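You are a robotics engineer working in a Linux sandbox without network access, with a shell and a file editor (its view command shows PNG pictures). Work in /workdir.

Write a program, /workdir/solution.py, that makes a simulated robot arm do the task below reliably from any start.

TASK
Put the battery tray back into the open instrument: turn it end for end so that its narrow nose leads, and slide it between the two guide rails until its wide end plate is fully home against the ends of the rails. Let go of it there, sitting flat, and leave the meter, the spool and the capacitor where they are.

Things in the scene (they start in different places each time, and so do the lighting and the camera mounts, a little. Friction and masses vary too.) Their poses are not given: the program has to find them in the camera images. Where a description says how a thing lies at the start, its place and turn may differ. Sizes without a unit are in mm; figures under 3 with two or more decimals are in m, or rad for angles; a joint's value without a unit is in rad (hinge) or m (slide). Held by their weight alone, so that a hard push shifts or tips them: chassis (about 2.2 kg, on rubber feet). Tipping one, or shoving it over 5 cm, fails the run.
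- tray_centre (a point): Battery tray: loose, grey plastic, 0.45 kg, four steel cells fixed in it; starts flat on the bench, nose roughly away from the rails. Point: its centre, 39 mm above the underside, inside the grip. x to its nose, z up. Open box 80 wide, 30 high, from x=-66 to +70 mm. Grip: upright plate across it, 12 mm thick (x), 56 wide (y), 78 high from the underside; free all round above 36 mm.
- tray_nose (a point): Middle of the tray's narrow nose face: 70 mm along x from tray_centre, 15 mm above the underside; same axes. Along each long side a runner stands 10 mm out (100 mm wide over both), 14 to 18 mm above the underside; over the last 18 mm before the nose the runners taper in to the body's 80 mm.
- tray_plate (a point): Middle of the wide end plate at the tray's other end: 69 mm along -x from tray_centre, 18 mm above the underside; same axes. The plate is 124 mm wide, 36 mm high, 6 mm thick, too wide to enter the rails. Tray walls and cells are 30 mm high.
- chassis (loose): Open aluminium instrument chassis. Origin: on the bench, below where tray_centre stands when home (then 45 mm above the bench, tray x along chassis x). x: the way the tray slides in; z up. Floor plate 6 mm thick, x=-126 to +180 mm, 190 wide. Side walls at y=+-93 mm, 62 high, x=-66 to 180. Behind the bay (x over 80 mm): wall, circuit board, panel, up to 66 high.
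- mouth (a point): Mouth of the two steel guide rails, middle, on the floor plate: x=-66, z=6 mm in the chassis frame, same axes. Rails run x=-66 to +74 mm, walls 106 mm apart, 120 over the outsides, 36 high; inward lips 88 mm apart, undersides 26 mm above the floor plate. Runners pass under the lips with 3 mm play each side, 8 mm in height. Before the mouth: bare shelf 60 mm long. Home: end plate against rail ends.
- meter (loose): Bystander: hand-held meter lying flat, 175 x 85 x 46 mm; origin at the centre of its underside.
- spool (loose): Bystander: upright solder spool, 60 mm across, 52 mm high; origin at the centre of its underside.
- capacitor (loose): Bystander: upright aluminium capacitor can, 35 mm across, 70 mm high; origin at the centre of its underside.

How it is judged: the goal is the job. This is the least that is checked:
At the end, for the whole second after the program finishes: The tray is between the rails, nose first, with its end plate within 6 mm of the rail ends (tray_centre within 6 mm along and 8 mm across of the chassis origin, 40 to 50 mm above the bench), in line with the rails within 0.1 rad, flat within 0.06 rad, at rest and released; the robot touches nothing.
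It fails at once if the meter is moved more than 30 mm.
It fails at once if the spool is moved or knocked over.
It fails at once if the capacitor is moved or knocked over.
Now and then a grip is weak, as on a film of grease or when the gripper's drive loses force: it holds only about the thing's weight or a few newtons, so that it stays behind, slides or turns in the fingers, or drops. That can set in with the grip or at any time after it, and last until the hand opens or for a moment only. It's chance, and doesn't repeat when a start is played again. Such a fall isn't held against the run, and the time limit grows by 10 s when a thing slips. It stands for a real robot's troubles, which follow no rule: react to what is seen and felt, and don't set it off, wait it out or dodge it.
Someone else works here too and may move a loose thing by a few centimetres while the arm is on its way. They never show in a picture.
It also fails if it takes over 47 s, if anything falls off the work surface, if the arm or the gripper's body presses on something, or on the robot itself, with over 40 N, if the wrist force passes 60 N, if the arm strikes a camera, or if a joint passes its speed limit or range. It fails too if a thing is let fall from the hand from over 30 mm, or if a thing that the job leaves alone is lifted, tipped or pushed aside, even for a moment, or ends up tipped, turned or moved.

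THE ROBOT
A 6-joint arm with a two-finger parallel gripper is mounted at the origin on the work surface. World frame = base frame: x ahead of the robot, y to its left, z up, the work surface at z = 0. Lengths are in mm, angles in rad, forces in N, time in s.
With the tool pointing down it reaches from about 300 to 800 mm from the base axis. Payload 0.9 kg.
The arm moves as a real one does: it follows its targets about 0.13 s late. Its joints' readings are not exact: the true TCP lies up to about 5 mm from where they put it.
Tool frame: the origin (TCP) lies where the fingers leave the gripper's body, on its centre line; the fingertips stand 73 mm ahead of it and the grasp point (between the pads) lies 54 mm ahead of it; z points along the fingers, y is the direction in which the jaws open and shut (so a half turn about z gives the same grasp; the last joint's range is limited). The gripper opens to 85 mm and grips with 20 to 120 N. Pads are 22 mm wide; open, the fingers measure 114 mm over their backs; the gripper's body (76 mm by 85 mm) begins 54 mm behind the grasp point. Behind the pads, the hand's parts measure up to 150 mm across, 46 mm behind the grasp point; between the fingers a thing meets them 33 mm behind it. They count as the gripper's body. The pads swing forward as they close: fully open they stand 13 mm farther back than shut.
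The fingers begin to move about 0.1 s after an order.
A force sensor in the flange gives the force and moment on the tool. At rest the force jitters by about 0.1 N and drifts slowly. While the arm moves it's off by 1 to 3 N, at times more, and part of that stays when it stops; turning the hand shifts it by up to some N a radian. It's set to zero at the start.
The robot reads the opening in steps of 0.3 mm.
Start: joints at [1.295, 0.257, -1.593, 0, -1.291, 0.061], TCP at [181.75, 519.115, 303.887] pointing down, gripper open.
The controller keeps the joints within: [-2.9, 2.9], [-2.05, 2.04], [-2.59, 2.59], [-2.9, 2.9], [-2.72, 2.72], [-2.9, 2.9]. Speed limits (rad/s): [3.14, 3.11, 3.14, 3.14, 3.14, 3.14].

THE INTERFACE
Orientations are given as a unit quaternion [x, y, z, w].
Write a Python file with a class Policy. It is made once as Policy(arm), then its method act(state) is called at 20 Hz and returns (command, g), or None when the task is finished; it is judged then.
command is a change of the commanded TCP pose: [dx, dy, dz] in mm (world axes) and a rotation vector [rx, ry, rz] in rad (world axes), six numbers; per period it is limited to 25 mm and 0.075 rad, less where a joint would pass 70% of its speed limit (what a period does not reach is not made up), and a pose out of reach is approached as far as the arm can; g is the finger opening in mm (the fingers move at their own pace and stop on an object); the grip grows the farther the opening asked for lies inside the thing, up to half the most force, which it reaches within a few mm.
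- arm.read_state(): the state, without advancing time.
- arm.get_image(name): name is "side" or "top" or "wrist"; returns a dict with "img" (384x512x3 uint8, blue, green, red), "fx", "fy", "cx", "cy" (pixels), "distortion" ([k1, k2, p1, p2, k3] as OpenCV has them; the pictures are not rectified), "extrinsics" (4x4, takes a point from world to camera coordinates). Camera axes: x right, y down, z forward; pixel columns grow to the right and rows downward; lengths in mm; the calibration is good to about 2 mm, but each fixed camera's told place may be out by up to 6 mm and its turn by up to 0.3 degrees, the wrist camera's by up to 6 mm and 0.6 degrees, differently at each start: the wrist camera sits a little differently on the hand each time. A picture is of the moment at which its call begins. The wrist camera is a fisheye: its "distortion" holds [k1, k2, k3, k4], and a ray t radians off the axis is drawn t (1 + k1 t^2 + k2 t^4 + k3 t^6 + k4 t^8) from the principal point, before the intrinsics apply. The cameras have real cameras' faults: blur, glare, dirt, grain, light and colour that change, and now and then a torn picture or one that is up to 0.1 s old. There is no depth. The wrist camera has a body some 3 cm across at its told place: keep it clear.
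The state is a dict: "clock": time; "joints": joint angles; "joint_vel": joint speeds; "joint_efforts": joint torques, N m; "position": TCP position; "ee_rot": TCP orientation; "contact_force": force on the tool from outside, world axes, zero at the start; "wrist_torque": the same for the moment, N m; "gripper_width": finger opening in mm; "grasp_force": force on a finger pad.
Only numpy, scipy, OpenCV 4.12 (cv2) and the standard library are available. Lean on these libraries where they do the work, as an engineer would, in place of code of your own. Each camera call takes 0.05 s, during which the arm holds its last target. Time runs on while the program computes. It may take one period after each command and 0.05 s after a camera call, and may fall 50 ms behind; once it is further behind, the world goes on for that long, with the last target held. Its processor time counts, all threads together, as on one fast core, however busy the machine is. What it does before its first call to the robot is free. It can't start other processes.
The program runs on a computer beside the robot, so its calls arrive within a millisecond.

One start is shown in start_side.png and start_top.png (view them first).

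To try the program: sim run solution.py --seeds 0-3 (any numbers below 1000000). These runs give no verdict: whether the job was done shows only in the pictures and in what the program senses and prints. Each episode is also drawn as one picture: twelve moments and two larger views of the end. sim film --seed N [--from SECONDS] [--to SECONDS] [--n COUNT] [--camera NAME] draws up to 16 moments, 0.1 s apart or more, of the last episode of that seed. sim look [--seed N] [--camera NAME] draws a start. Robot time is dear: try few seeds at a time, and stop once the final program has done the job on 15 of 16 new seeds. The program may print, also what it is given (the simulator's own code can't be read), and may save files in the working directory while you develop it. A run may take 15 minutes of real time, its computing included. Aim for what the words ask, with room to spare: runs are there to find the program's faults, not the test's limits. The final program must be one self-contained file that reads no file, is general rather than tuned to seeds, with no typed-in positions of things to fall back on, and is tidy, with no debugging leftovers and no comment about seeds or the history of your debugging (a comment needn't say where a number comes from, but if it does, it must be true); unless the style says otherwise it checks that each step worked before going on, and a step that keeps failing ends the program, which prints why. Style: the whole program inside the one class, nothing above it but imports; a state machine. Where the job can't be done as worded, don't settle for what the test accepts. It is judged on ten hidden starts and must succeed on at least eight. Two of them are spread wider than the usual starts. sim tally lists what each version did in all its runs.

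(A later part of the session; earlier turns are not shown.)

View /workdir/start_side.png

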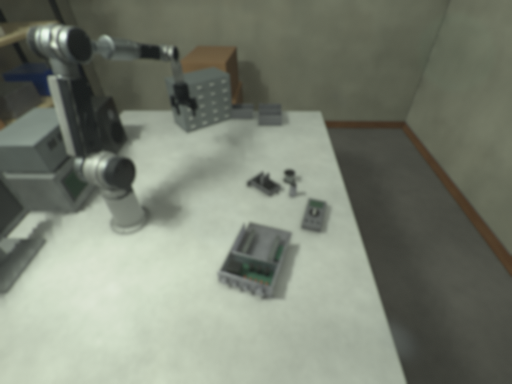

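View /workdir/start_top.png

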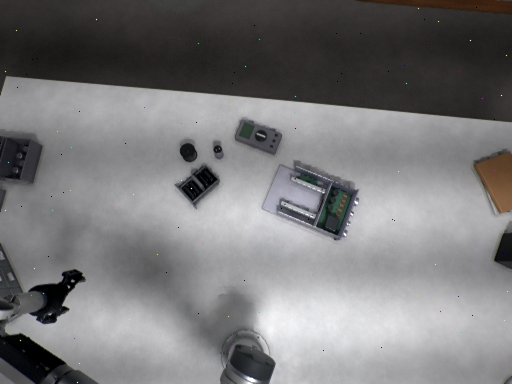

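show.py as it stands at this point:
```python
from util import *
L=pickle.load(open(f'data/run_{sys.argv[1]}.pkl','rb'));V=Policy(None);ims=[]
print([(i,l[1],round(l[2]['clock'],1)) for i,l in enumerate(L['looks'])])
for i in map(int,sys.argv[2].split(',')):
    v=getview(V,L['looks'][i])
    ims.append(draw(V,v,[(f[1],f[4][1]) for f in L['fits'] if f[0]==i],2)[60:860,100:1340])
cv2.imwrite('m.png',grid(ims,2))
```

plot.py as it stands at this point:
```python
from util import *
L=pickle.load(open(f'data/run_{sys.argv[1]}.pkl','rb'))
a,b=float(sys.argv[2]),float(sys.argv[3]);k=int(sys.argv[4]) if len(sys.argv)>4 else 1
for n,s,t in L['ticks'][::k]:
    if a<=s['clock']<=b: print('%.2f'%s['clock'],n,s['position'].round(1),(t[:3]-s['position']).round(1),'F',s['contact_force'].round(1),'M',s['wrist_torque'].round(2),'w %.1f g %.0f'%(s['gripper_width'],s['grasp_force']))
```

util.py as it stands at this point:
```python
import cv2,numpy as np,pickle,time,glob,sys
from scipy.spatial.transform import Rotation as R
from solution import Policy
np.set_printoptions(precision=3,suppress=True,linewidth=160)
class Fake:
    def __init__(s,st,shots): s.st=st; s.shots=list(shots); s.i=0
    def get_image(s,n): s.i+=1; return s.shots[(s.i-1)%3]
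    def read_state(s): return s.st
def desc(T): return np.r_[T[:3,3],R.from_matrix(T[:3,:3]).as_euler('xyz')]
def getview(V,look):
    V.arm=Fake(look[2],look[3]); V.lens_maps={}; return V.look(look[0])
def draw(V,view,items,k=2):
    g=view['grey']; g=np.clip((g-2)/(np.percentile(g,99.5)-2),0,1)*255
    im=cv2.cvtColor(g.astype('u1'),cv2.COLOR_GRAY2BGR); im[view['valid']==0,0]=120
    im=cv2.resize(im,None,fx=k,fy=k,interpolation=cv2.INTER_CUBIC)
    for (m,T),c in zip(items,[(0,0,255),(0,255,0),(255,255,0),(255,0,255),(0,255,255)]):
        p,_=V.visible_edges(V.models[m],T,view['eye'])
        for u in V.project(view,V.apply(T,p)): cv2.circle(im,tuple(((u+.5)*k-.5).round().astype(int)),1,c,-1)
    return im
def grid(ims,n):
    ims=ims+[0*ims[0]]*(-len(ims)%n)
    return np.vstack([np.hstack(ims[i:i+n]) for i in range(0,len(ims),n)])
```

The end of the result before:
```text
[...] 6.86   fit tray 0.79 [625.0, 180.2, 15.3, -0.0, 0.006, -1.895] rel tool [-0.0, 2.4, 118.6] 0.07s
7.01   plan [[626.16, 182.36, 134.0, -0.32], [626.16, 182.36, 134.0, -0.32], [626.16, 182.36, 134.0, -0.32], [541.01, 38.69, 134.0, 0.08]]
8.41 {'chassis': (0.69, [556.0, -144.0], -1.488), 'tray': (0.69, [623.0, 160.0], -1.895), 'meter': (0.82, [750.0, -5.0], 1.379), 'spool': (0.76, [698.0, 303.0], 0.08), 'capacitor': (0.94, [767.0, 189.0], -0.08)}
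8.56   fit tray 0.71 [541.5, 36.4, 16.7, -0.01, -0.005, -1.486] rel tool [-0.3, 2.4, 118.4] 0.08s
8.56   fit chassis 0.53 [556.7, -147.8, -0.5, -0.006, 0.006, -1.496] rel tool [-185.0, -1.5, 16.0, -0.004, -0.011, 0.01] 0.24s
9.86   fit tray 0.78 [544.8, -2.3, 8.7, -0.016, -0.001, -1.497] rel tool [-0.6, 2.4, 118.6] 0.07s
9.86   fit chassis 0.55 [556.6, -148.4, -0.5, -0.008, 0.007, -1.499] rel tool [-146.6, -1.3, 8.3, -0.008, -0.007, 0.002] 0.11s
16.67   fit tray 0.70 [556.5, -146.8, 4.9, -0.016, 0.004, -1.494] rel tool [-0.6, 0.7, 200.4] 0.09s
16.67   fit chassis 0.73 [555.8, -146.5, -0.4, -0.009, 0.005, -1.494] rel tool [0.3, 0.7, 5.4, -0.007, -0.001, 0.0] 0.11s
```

```bash
cd /workdir; python3 show.py 533081 5,7,12,15; python3 plot.py 533081 10.8 14.2 2; python3 - <<'E'
from util import *
L=pickle.load(open('data/run_533081.pkl','rb'))
t=max(L['ticks'],key=lambda t:np.linalg.norm(t[1]['contact_force']));print(t[0],t[1]['clock'],t[1]['contact_force'])
E
```

View /workdir/m.png

View /workdir/pics/film_26_41.png

```text
[(0, 'survey', 0.1), (1, 'inspect', 2.6), (2, 'hover', 3.8), (3, 'grasp', 5.1), (4, 'grasp', 5.9), (5, 'lift', 6.9), (6, 'carry', 7.0), (7, 'align', 11.8), (8, 'inspect', 15.2), (9, 'hover', 16.3), (10, 'grasp', 17.6), (11, 'grasp', 18.3), (12, 'lift', 19.3), (13, 'carry', 19.5), (14, 'align', 20.5), (15, 'align', 22.0), (16, 'verify', 28.7)]
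10.84 carry [ 473.4 -119.7  136.8] [ -5.5 -19.   -2.8] F [-3.7  1.5 -4. ] M [-0.02 -0.03  0.05] w 10.3 g 65
10.94 carry [ 470.5 -130.8  136.8] [ -4.9 -19.1  -2.8] F [-2.8  1.7 -5. ] M [-0.02 -0.02  0.05] w 10.3 g 65
11.04 carry [ 467.4 -141.7  136.8] [ -4.  -18.8  -2.8] F [-4.3  3.8 -5.9] M [-0.01  0.04  0.03] w 10.3 g 65
11.14 carry [ 465.3 -152.8  137.6] [ -3.5 -15.4  -3.6] F [-4.3  2.5 -4. ] M [-0.05 -0.01  0.02] w 10.3 g 65
11.24 carry [ 463.5 -162.6  137.9] [-2.5 -9.1 -3.9] F [-2.1  1.8 -5.2] M [-0.08 -0.    0.01] w 10.3 g 65
11.34 carry [ 462.2 -169.   137.8] [-1.3 -3.2 -3.8] F [-3.4  2.3 -5.1] M [-0.09  0.01  0.02] w 10.3 g 65
11.44 carry [ 461.7 -171.7  137.7] [-0.8 -0.5 -3.7] F [-2.9  2.6 -3.9] M [-0.07 -0.01  0.02] w 10.3 g 65
11.54 carry [ 461.5 -172.   136.8] [-0.5 -0.2 -2.8] F [-2.7  2.5 -4.3] M [-0.   -0.    0.01] w 10.3 g 65
11.64 set_down [ 461.6 -172.1  136.2] [-0.7 -0.1 -2.2] F [-3.9  3.5  0.1] M [-0.07 -0.06  0.01] w 10.3 g 66
11.89 set_down [ 461.7 -172.1  135.6] [-0.8 -0.1 -1.6] F [-4.2  4.5  5.2] M [-0.04 -0.16  0.03] w 10.3 g 67
11.99 set_down [ 461.8 -172.1  135.6] [-0.8 -0.1 -1.6] F [-4.3  4.5  5.6] M [-0.01 -0.13  0.02] w 10.3 g 67
12.09 set_down [ 461.8 -172.1  135.6] [-1.1  1.6 -1.6] F [-4.6  4.7  5.4] M [-0.01 -0.13  0.02] w 10.3 g 67
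12.19 set_down [ 461.8 -172.1  135.6] [-2.   7.1 -1.6] F [-3.7  4.9  5.2] M [ 0.08 -0.21  0.08] w 10.3 g 67
12.29 set_down [ 462.  -170.9  135.4] [-3.6 14.4 -1.4] F [-2.   0.3  3.1] M [-0.92 -0.46 -0.02] w 10.3 g 66
12.39 set_down [ 460.8 -164.6  134.4] [-3.3 13.6 -0.4] F [-2.3  1.3  6.1] M [-1.2  -0.55 -0.01] w 10.3 g 67
12.49 set_down [ 457.6 -156.   133. ] [-0.4  6.6  1. ] F [-3.7  2.6 -5.2] M [0.03 0.07 0.  ] w 10.3 g 65
12.59 set_down [ 456.4 -150.8  133. ] [0.8 1.5 1. ] F [-2.5  3.  -4.8] M [0.06 0.01 0.01] w 10.3 g 65
12.69 set_down [ 457.  -149.5  133.8] [0.2 0.2 0.2] F [-2.6  2.4 -4.4] M [-0.   -0.03  0.  ] w 10.3 g 65
12.79 set_down [ 457.1 -149.4  134.2] [ 0.1  0.1 -0.9] F [-3.4  2.1 -5. ] M [-0.01 -0.03  0.  ] w 10.3 g 65
12.89 set_down [ 457.1 -149.4  134.2] [ 0.   0.1 -2.3] F [-3.3  1.9 -4.5] M [-0.02 -0.01 -0.  ] w 10.3 g 65
12.99 set_down [ 457.4 -149.5  133.9] [-0.2  0.2 -3.4] F [-3.3  1.4 -4.4] M [-0.05 -0.02 -0.  ] w 10.3 g 65
13.09 set_down [ 457.6 -149.4  133.6] [-0.5  0.1 -4.5] F [-3.1  2.2 -4.7] M [-0.02 -0.01  0.01] w 10.3 g 65
13.19 set_down [ 457.8 -149.5  132.7] [-0.7  0.2 -5. ] F [-3.7  1.2 -4.1] M [-0.02 -0.02 -0.01] w 10.3 g 65
13.29 set_down [ 457.7 -149.4  130.7] [0. 0. 0.] F [-3.7  1.3  0.3] M [ 0.16  0.02 -0.01] w 10.3 g 66
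13.39 set_down [ 457.7 -149.4  130.4] [0.  0.  0.3] F [-9.7  2.8 25. ] M [0.36 0.67 0.  ] w 10.3 g 69
13.49 set_down [ 457.7 -149.4  130.3] [ 0.  -0.   0.4] F [-1.8  1.8  0.2] M [-0.04 -0.12  0.01] w 16.2 g 0
13.59 set_down [ 457.6 -149.2  130.3] [ 0.1 -0.2  0.4] F [-2.9  2.3 -0.4] M [-0.01 -0.03  0.  ] w 31.2 g 0
13.69 inspect [ 457.2 -149.1  130.2] [ 0.5 -0.3  0.5] F [-2.9  2.4 -0.9] M [-0.   -0.01  0.01] w 46.0 g 0
13.79 inspect [ 457.  -149.   130.2] [ 0.7 -0.4  3.4] F [-2.9  2.1 -0.9] M [-0.01 -0.01  0.01] w 59.4 g 0
13.89 inspect [ 456.5 -148.9  130.5] [ 1.2 -0.5 12.6] F [-3.   2.2 -1.4] M [-0.    0.    0.01] w 60.0 g 0
13.99 inspect [ 456.3 -148.8  135.1] [ 1.4 -0.6 22.5] F [-3.   3.2 -1.5] M [-0.   -0.    0.02] w 60.0 g 0
14.09 inspect [ 456.9 -149.   147.2] [ 0.8 -0.4 19.8] F [-4.1  3.1 -0.8] M [-0.01 -0.    0.  ] w 60.0 g 0
14.19 inspect [ 458.  -149.3  161.2] [-0.3 -0.1  8.7] F [-3.1  3.2 -0.5] M [-0.   -0.    0.02] w 60.0 g 0
set_down 13.3417 [-11.235   3.573  27.633]
```

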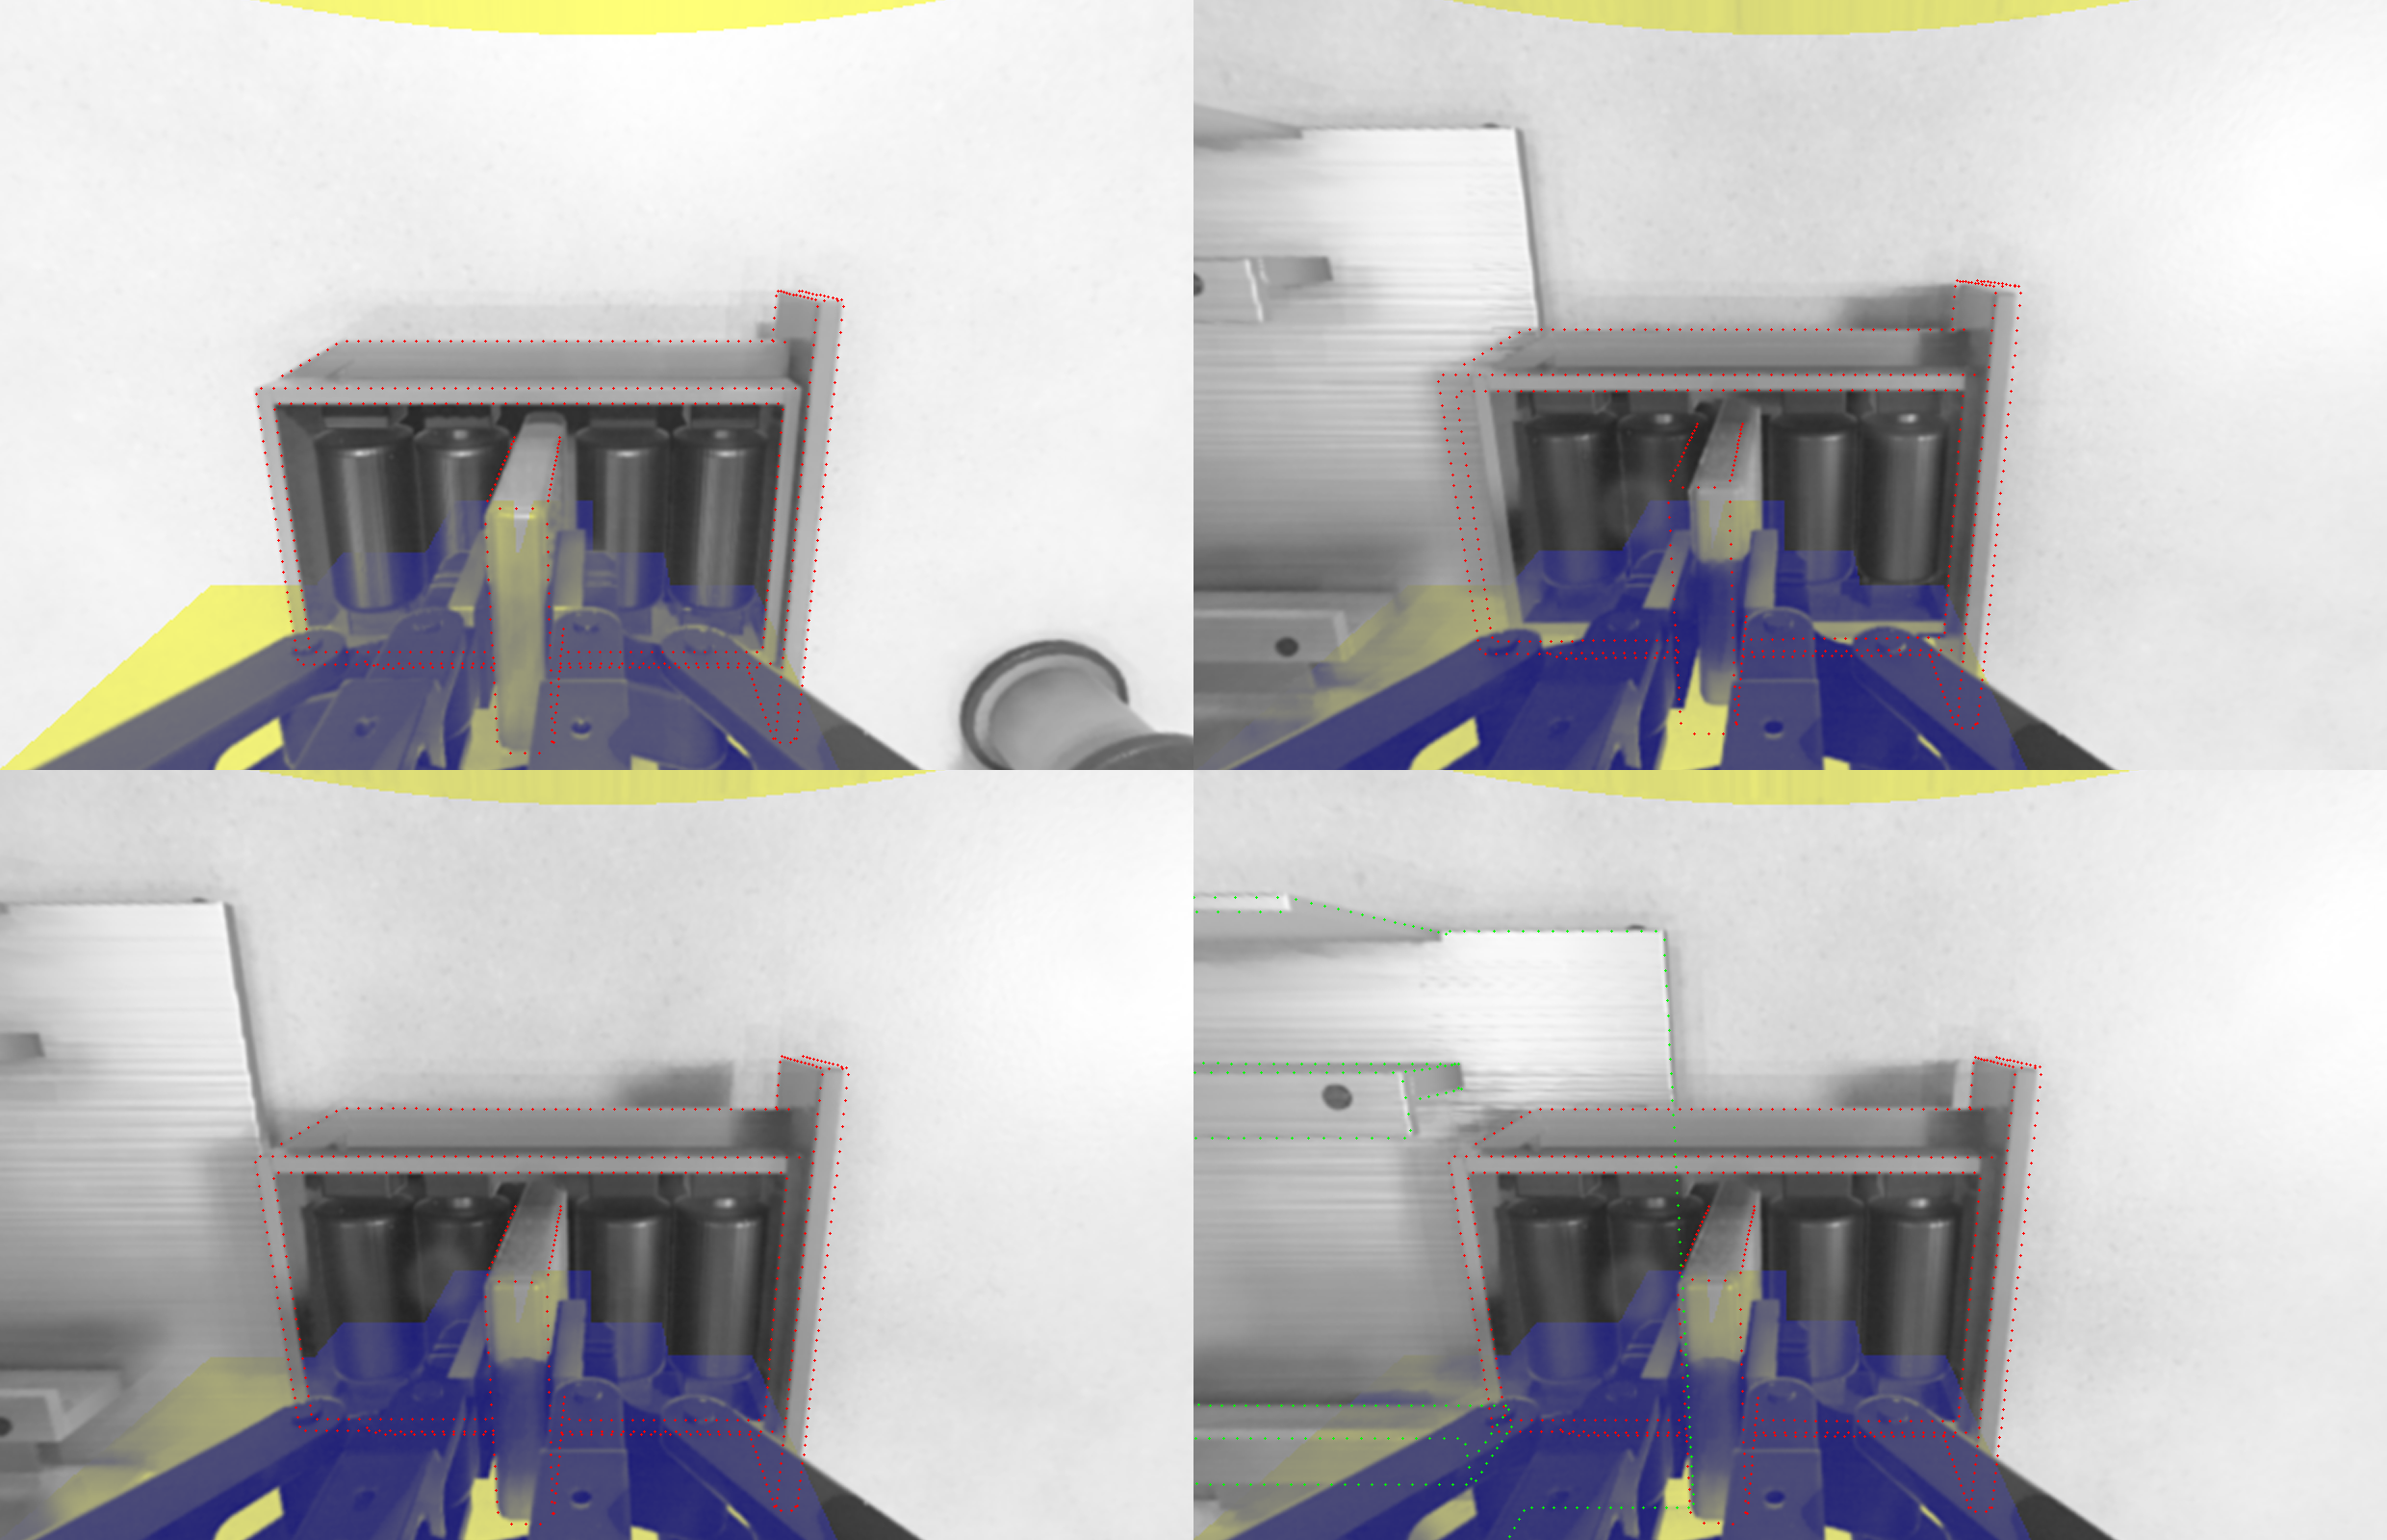

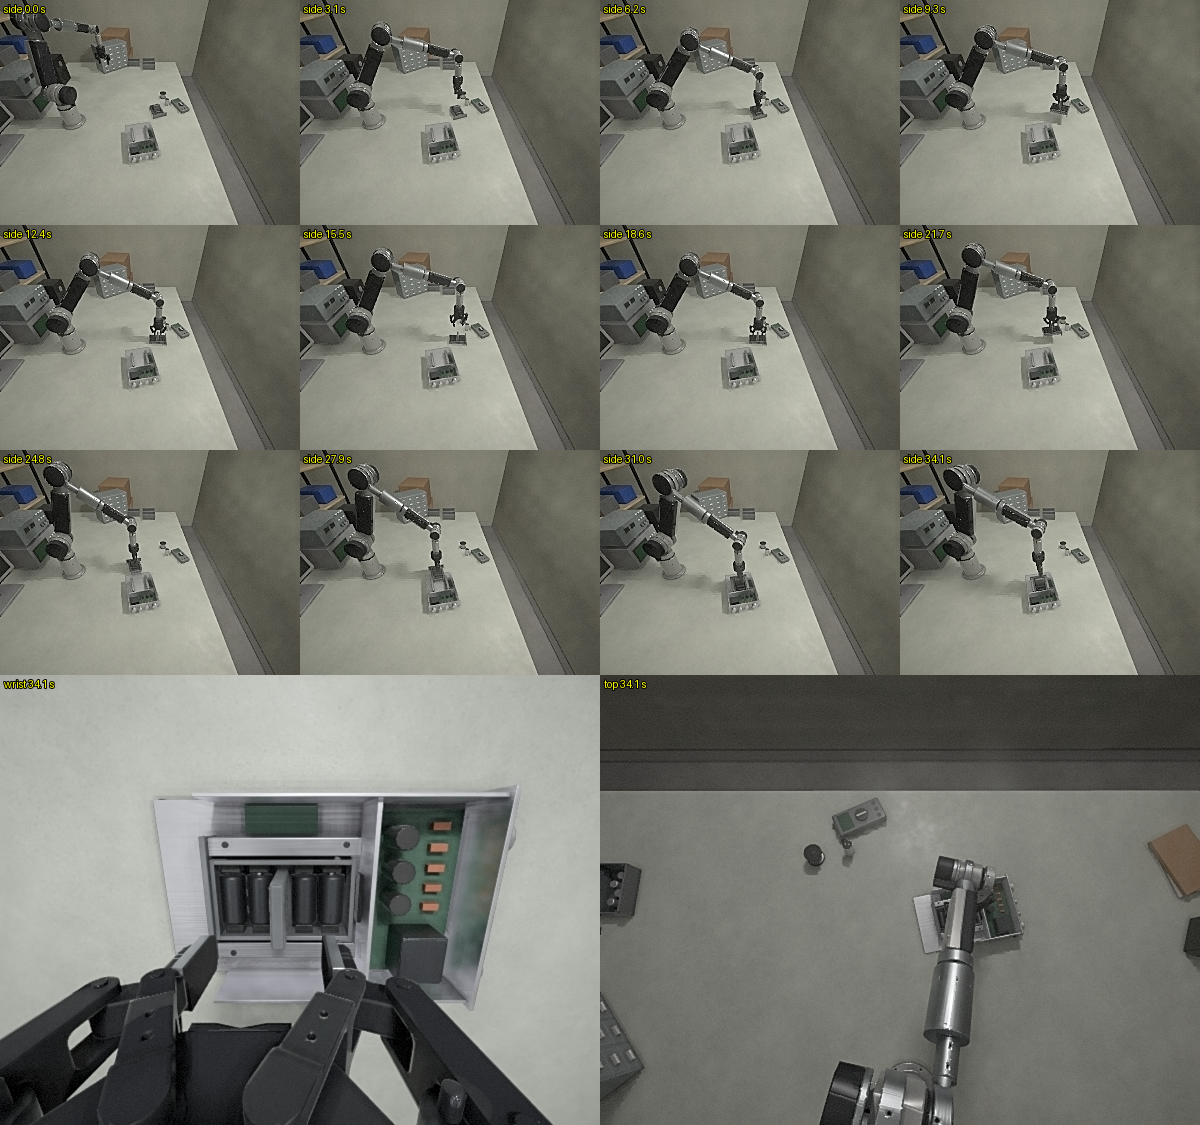

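```bash
cd /workdir; python3 plot.py 533081 6.6 11 1; sim tally
```

```text
6.62 lift [547.6 246.1 133.5] [0.4 0.1 0.5] F [-0.7  2.3 -5.1] M [ 0.   -0.   -0.02] w 11.2 g 61
6.67 lift [547.6 246.1 133.6] [0.4 0.  0.4] F [-0.9  2.4 -4.8] M [-0.01  0.01 -0.02] w 11.2 g 61
6.72 carry [547.6 246.1 133.7] [0.4 0.  0.3] F [-0.8  2.2 -5.3] M [ 0.    0.01 -0.02] w 11.2 g 61
7.19 carry [548.1 246.3 134.6] [-0.1 -0.2 -0.6] F [-0.8  1.6 -5.2] M [-0.    0.01 -0.02] w 11.2 g 61
7.24 carry [548.1 246.3 134.6] [-0.1 -0.2 -0.6] F [-1.   1.8 -5.4] M [-0.    0.01 -0.01] w 11.2 g 61
7.29 carry [548.1 246.3 134.5] [-0.2 -0.7 -0.5] F [-0.7  1.8 -5.2] M [ 0.01 -0.   -0.02] w 11.2 g 61
7.34 carry [548.1 246.3 134.6] [-0.4 -1.9 -0.6] F [-1.   1.6 -5.1] M [ 0.    0.01 -0.02] w 11.2 g 61
7.39 carry [548.1 246.3 134.6] [-0.9 -4.2 -0.6] F [-1.4  1.9 -5.2] M [ 0.02  0.02 -0.01] w 11.2 g 61
7.44 carry [548.2 246.1 134.9] [-1.8 -7.3 -0.9] F [-1.2  2.2 -4.8] M [ 0.02  0.02 -0.02] w 11.4 g 42
7.49 carry [548.7 245.4 135.7] [ -3.2 -11.   -1.7] F [-1.5  1.8 -4.2] M [ 0.05 -0.03 -0.03] w 11.4 g 36
7.54 carry [548.8 243.8 136.4] [ -4.3 -14.4  -2.4] F [ 0.2  4.2 -9.1] M [ 0.32 -0.13 -0.01] w 10.3 g 63
7.59 carry [547.9 240.8 136.4] [ -4.6 -17.   -2.4] F [-2.   2.7 -6. ] M [0.07 0.11 0.  ] w 10.3 g 65
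7.64 carry [547.1 236.9 136.3] [ -4.9 -18.7  -2.3] F [-0.9  2.5 -4.7] M [ 0.06  0.03 -0.  ] w 10.3 g 65
7.69 carry [546.1 232.2 136.3] [ -5.1 -19.6  -2.3] F [-0.9  1.7 -4.7] M [ 0.02  0.01 -0.01] w 10.3 g 65
7.74 carry [545.1 227.  136.4] [ -5.2 -19.9  -2.4] F [ 0.   2.  -4.4] M [ 0.01  0.02 -0.  ] w 10.3 g 65
7.79 carry [544.  221.5 136.5] [ -5.3 -20.   -2.5] F [ 0.3  1.5 -5.6] M [ 0.01  0.01 -0.02] w 10.3 g 65
7.84 carry [542.9 216.  136.6] [ -5.4 -20.   -2.6] F [ 0.9  2.2 -6.1] M [-0.    0.01 -0.02] w 10.3 g 65
7.89 carry [541.8 210.4 136.6] [ -5.4 -20.   -2.6] F [-0.4  2.2 -7.2] M [-0.    0.   -0.02] w 10.3 g 65
7.94 carry [540.7 204.7 136.6] [ -5.5 -20.   -2.6] F [-0.3  2.1 -5.3] M [-0.01  0.01 -0.02] w 10.3 g 65
7.99 carry [539.6 199.1 136.7] [ -5.5 -19.9  -2.7] F [-0.1  1.6 -4.7] M [-0.01  0.01 -0.01] w 10.3 g 65
8.04 carry [538.4 193.6 136.7] [ -5.5 -19.9  -2.7] F [ 1.1  1.2 -5.1] M [-0.    0.02 -0.01] w 10.3 g 65
8.09 carry [537.3 188.  136.7] [ -5.5 -19.9  -2.7] F [-0.3  0.9 -4.8] M [ 0.01  0.01 -0.01] w 10.3 g 65
8.14 carry [536.1 182.4 136.7] [ -5.5 -19.9  -2.7] F [-0.1  0.8 -4.2] M [-0.01  0.02 -0.02] w 10.3 g 65
8.19 carry [535.  176.8 136.7] [ -5.6 -19.9  -2.7] F [ 0.6 -1.3 -5.5] M [-0.    0.01 -0.02] w 10.3 g 65
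8.24 carry [533.8 171.2 136.7] [ -5.6 -19.9  -2.7] F [ 2.1 -0.1 -4.7] M [ 0.    0.02 -0.01] w 10.3 g 65
8.29 carry [532.7 165.6 136.7] [ -5.6 -19.9  -2.7] F [-0.2 -1.  -3.7] M [ 0.01  0.01 -0.  ] w 10.3 g 65
8.34 carry [531.5 160.  136.7] [ -5.6 -19.9  -2.7] F [ 0.4 -0.1 -5.1] M [ 0.01  0.01 -0.01] w 10.3 g 65
8.39 carry [530.4 154.4 136.7] [ -5.6 -19.9  -2.7] F [-0.7 -0.4 -6. ] M [ 0.01  0.01 -0.01] w 10.3 g 65
8.44 carry [529.2 148.8 136.7] [ -5.6 -19.9  -2.7] F [-0.2 -1.4 -6.2] M [0.02 0.01 0.01] w 10.3 g 65
8.49 carry [528.1 143.3 136.7] [ -5.6 -19.8  -2.7] F [-1.1 -0.6 -3.9] M [ 0.01 -0.    0.  ] w 10.3 g 65
8.54 carry [527.  137.7 136.7] [ -5.7 -19.8  -2.7] F [-2.  -2.1 -2.9] M [ 0.01 -0.    0.01] w 10.3 g 65
8.59 carry [525.8 132.1 136.7] [ -5.7 -19.8  -2.7] F [-2.   0.2 -4.1] M [ 0.01  0.01 -0.  ] w 10.3 g 65
8.64 carry [524.7 126.5 136.7] [ -5.7 -19.8  -2.7] F [-1.5 -0.3 -5.6] M [ 0.01 -0.    0.02] w 10.3 g 65
8.69 carry [523.5 120.9 136.7] [ -5.7 -19.8  -2.7] F [-1.   0.2 -5.1] M [0.02 0.01 0.01] w 10.3 g 65
8.74 carry [522.4 115.3 136.7] [ -5.7 -19.8  -2.7] F [-1.8 -0.3 -4.2] M [0.02 0.01 0.03] w 10.3 g 65
8.79 carry [521.2 109.7 136.7] [ -5.7 -19.8  -2.7] F [-1.9 -0.1 -4.1] M [ 0.02 -0.    0.02] w 10.3 g 65
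8.84 carry [520.1 104.1 136.7] [ -5.7 -19.7  -2.7] F [-0.7 -1.  -5. ] M [0.02 0.   0.01] w 10.3 g 65
8.89 carry [518.9  98.5 136.7] [ -5.8 -19.7  -2.7] F [ 1.2 -0.3 -4.4] M [ 0.02 -0.    0.03] w 10.3 g 65
8.94 carry [517.8  92.9 136.7] [ -5.8 -19.7  -2.7] F [-1.7 -0.8 -5.7] M [ 0.02 -0.01  0.04] w 10.3 g 65
8.99 carry [516.6  87.3 136.7] [ -5.8 -19.7  -2.7] F [-0.9 -0.8 -5.7] M [ 0.02 -0.02  0.04] w 10.3 g 65
9.04 carry [515.5  81.7 136.7] [ -5.8 -19.7  -2.7] F [-2.5 -3.1 -6.2] M [ 0.03 -0.    0.06] w 10.3 g 65
9.09 carry [514.3  76.2 136.7] [ -5.8 -19.7  -2.7] F [-3.9 -2.4 -5.7] M [ 0.02 -0.01  0.05] w 10.3 g 65
9.14 carry [513.2  70.6 136.7] [ -5.8 -19.7  -2.7] F [-2.8 -0.7 -4. ] M [ 0.02 -0.    0.04] w 10.3 g 65
9.19 carry [512.   65.  136.7] [ -5.8 -19.6  -2.7] F [-2.5 -1.  -5.3] M [ 0.03 -0.01  0.06] w 10.3 g 65
9.24 carry [510.9  59.4 136.7] [ -5.8 -19.6  -2.7] F [-2.3 -1.8 -4.8] M [ 0.01 -0.02  0.06] w 10.3 g 65
9.29 carry [509.7  53.8 136.7] [ -5.8 -19.6  -2.7] F [-2.3 -1.6 -5.2] M [ 0.01 -0.02  0.06] w 10.3 g 65
9.34 carry [508.6  48.2 136.7] [ -5.9 -19.6  -2.7] F [-3.6 -1.7 -5.5] M [ 0.02 -0.02  0.07] w 10.3 g 65
9.39 carry [507.4  42.6 136.8] [ -5.9 -19.6  -2.8] F [-2.9 -1.2 -5. ] M [ 0.02 -0.02  0.07] w 10.3 g 65
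9.44 carry [506.3  37.  136.7] [ -5.9 -19.5  -2.7] F [-4.5 -2.8 -5.8] M [ 0.02 -0.02  0.07] w 10.3 g 65
9.49 carry [505.1  31.4 136.7] [ -5.9 -19.5  -2.7] F [-3.7 -1.9 -5.5] M [ 0.01 -0.02  0.06] w 10.3 g 65
9.54 carry [504.   25.8 136.8] [ -5.9 -19.5  -2.8] F [-3.8 -1.7 -5.4] M [ 0.02 -0.03  0.08] w 10.3 g 65
9.59 carry [502.8  20.2 136.8] [ -5.9 -19.5  -2.8] F [-4.9 -1.9 -5.1] M [ 0.02 -0.02  0.07] w 10.3 g 65
9.64 carry [501.7  14.6 136.8] [ -5.9 -19.5  -2.8] F [-4.6 -0.6 -4.1] M [ 0.02 -0.03  0.07] w 10.3 g 65
9.69 carry [500.5   9.  136.8] [ -5.9 -19.5  -2.8] F [-3.6 -2.2 -5.5] M [ 0.02 -0.03  0.08] w 10.3 g 65
9.74 carry [499.4   3.4 136.8] [ -5.9 -19.4  -2.8] F [-3.4 -0.4 -3.5] M [ 0.01 -0.03  0.08] w 10.3 g 65
9.79 carry [498.2  -2.2 136.8] [ -5.9 -19.4  -2.8] F [-3.9 -1.6 -3.9] M [ 0.01 -0.03  0.07] w 10.3 g 65
9.84 carry [497.1  -7.8 136.8] [ -5.9 -19.4  -2.8] F [-3.6 -2.  -4.1] M [ 0.01 -0.02  0.08] w 10.3 g 65
9.89 carry [495.9 -13.4 136.8] [ -6.  -19.4  -2.8] F [-3.8 -1.1 -3.8] M [ 0.01 -0.03  0.08] w 10.3 g 65
9.94 carry [494.8 -19.  136.8] [ -6.  -19.4  -2.8] F [-4.5 -1.  -4.5] M [ 0.   -0.03  0.09] w 10.3 g 65
9.99 carry [493.6 -24.6 136.8] [ -6.  -19.3  -2.8] F [-4.6 -0.1 -5.4] M [-0.   -0.03  0.09] w 10.3 g 65
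10.04 carry [492.4 -30.2 136.8] [ -6.  -19.3  -2.8] F [-6.  -0.6 -4.2] M [ 0.01 -0.04  0.09] w 10.3 g 65
10.09 carry [491.3 -35.8 136.8] [ -6.  -19.3  -2.8] F [-6.6 -0.3 -4.8] M [ 0.   -0.03  0.08] w 10.3 g 65
10.14 carry [490.1 -41.4 136.8] [ -6.  -19.3  -2.8] F [-5.8  0.6 -4.9] M [-0.01 -0.03  0.08] w 10.3 g 65
10.19 carry [489.  -47.  136.8] [ -6.  -19.2  -2.8] F [-5.   0.  -5.1] M [-0.01 -0.04  0.08] w 10.3 g 65
10.24 carry [487.8 -52.6 136.8] [ -6.  -19.2  -2.8] F [-3.8  0.4 -5.8] M [ 0.   -0.03  0.07] w 10.3 g 65
10.29 carry [486.7 -58.2 136.8] [ -6.  -19.2  -2.8] F [-3.9 -0.  -5. ] M [-0.01 -0.03  0.08] w 10.3 g 65
10.34 carry [485.5 -63.8 136.8] [ -6.  -19.2  -2.8] F [-4.3  0.4 -5.3] M [-0.   -0.03  0.07] w 10.3 g 65
10.39 carry [484.3 -69.4 136.8] [ -6.  -19.2  -2.8] F [-3.5  0.9 -5.2] M [-0.   -0.04  0.07] w 10.3 g 65
10.44 carry [483.2 -75.  136.8] [ -6.  -19.1  -2.8] F [-4.8  1.  -4.6] M [-0.01 -0.04  0.07] w 10.3 g 65
10.49 carry [482.  -80.6 136.8] [ -6.  -19.1  -2.8] F [-5.9  1.6 -5. ] M [-0.02 -0.03  0.08] w 10.3 g 65
10.54 carry [480.9 -86.2 136.8] [ -6.  -19.1  -2.8] F [-4.7  1.5 -3.9] M [-0.01 -0.04  0.06] w 10.3 g 65
10.59 carry [479.7 -91.8 136.8] [ -6.  -19.1  -2.8] F [-5.   1.1 -4.7] M [-0.02 -0.04  0.07] w 10.3 g 65
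10.64 carry [478.5 -97.4 136.8] [ -6.  -19.   -2.8] F [-3.7  1.5 -7.1] M [-0.02 -0.03  0.06] w 10.3 g 65
10.69 carry [ 477.4 -103.   136.8] [ -6.  -19.   -2.8] F [-5.3  1.3 -6.1] M [-0.01 -0.03  0.07] w 10.3 g 65
10.74 carry [ 476.1 -108.6  136.8] [ -5.9 -19.   -2.8] F [-3.5  1.4 -4.9] M [-0.01 -0.04  0.04] w 10.3 g 65
10.79 carry [ 474.8 -114.1  136.8] [ -5.8 -19.   -2.8] F [-5.4  1.4 -5.6] M [-0.02 -0.03  0.05] w 10.3 g 65
10.84 carry [ 473.4 -119.7  136.8] [ -5.5 -19.   -2.8] F [-3.7  1.5 -4. ] M [-0.02 -0.03  0.05] w 10.3 g 65
10.89 carry [ 472.  -125.2  136.8] [ -5.3 -19.1  -2.8] F [-2.7  1.3 -4.3] M [-0.02 -0.03  0.04] w 10.3 g 65
10.94 carry [ 470.5 -130.8  136.8] [ -4.9 -19.1  -2.8] F [-2.8  1.7 -5. ] M [-0.02 -0.02  0.05] w 10.3 g 65
10.99 carry [ 469.  -136.3  136.8] [ -4.5 -19.2  -2.8] F [-3.3  3.1 -5.1] M [-0.02 -0.02  0.04] w 10.3 g 65
version 1, probe.py: 1 runs, on seeds 1; peak wrist force 1 N, highest fall 0 mm, largest shift of a thing to be left alone 0 mm
version 2, probe2.py: 16 runs, on seeds 0-15; peak wrist force 0 N, highest fall 0 mm, largest shift of a thing to be left alone 0 mm
version 3, dev.py: 1 runs, on seeds 1; peak wrist force 16 N, highest fall 0 mm, largest shift of a thing to be left alone 0 mm
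version 4, dev.py: 4 runs, on seeds 0,6,9,13; peak wrist force 14 N, highest fall 0 mm, largest shift of a thing to be left alone 0 mm
version 5, dev.py: 4 runs, on seeds 9,23,41,49; peak wrist force 25 N, highest fall 0 mm, largest shift of a thing to be left alone 0 mm
The program as it stands hasn't run.
```

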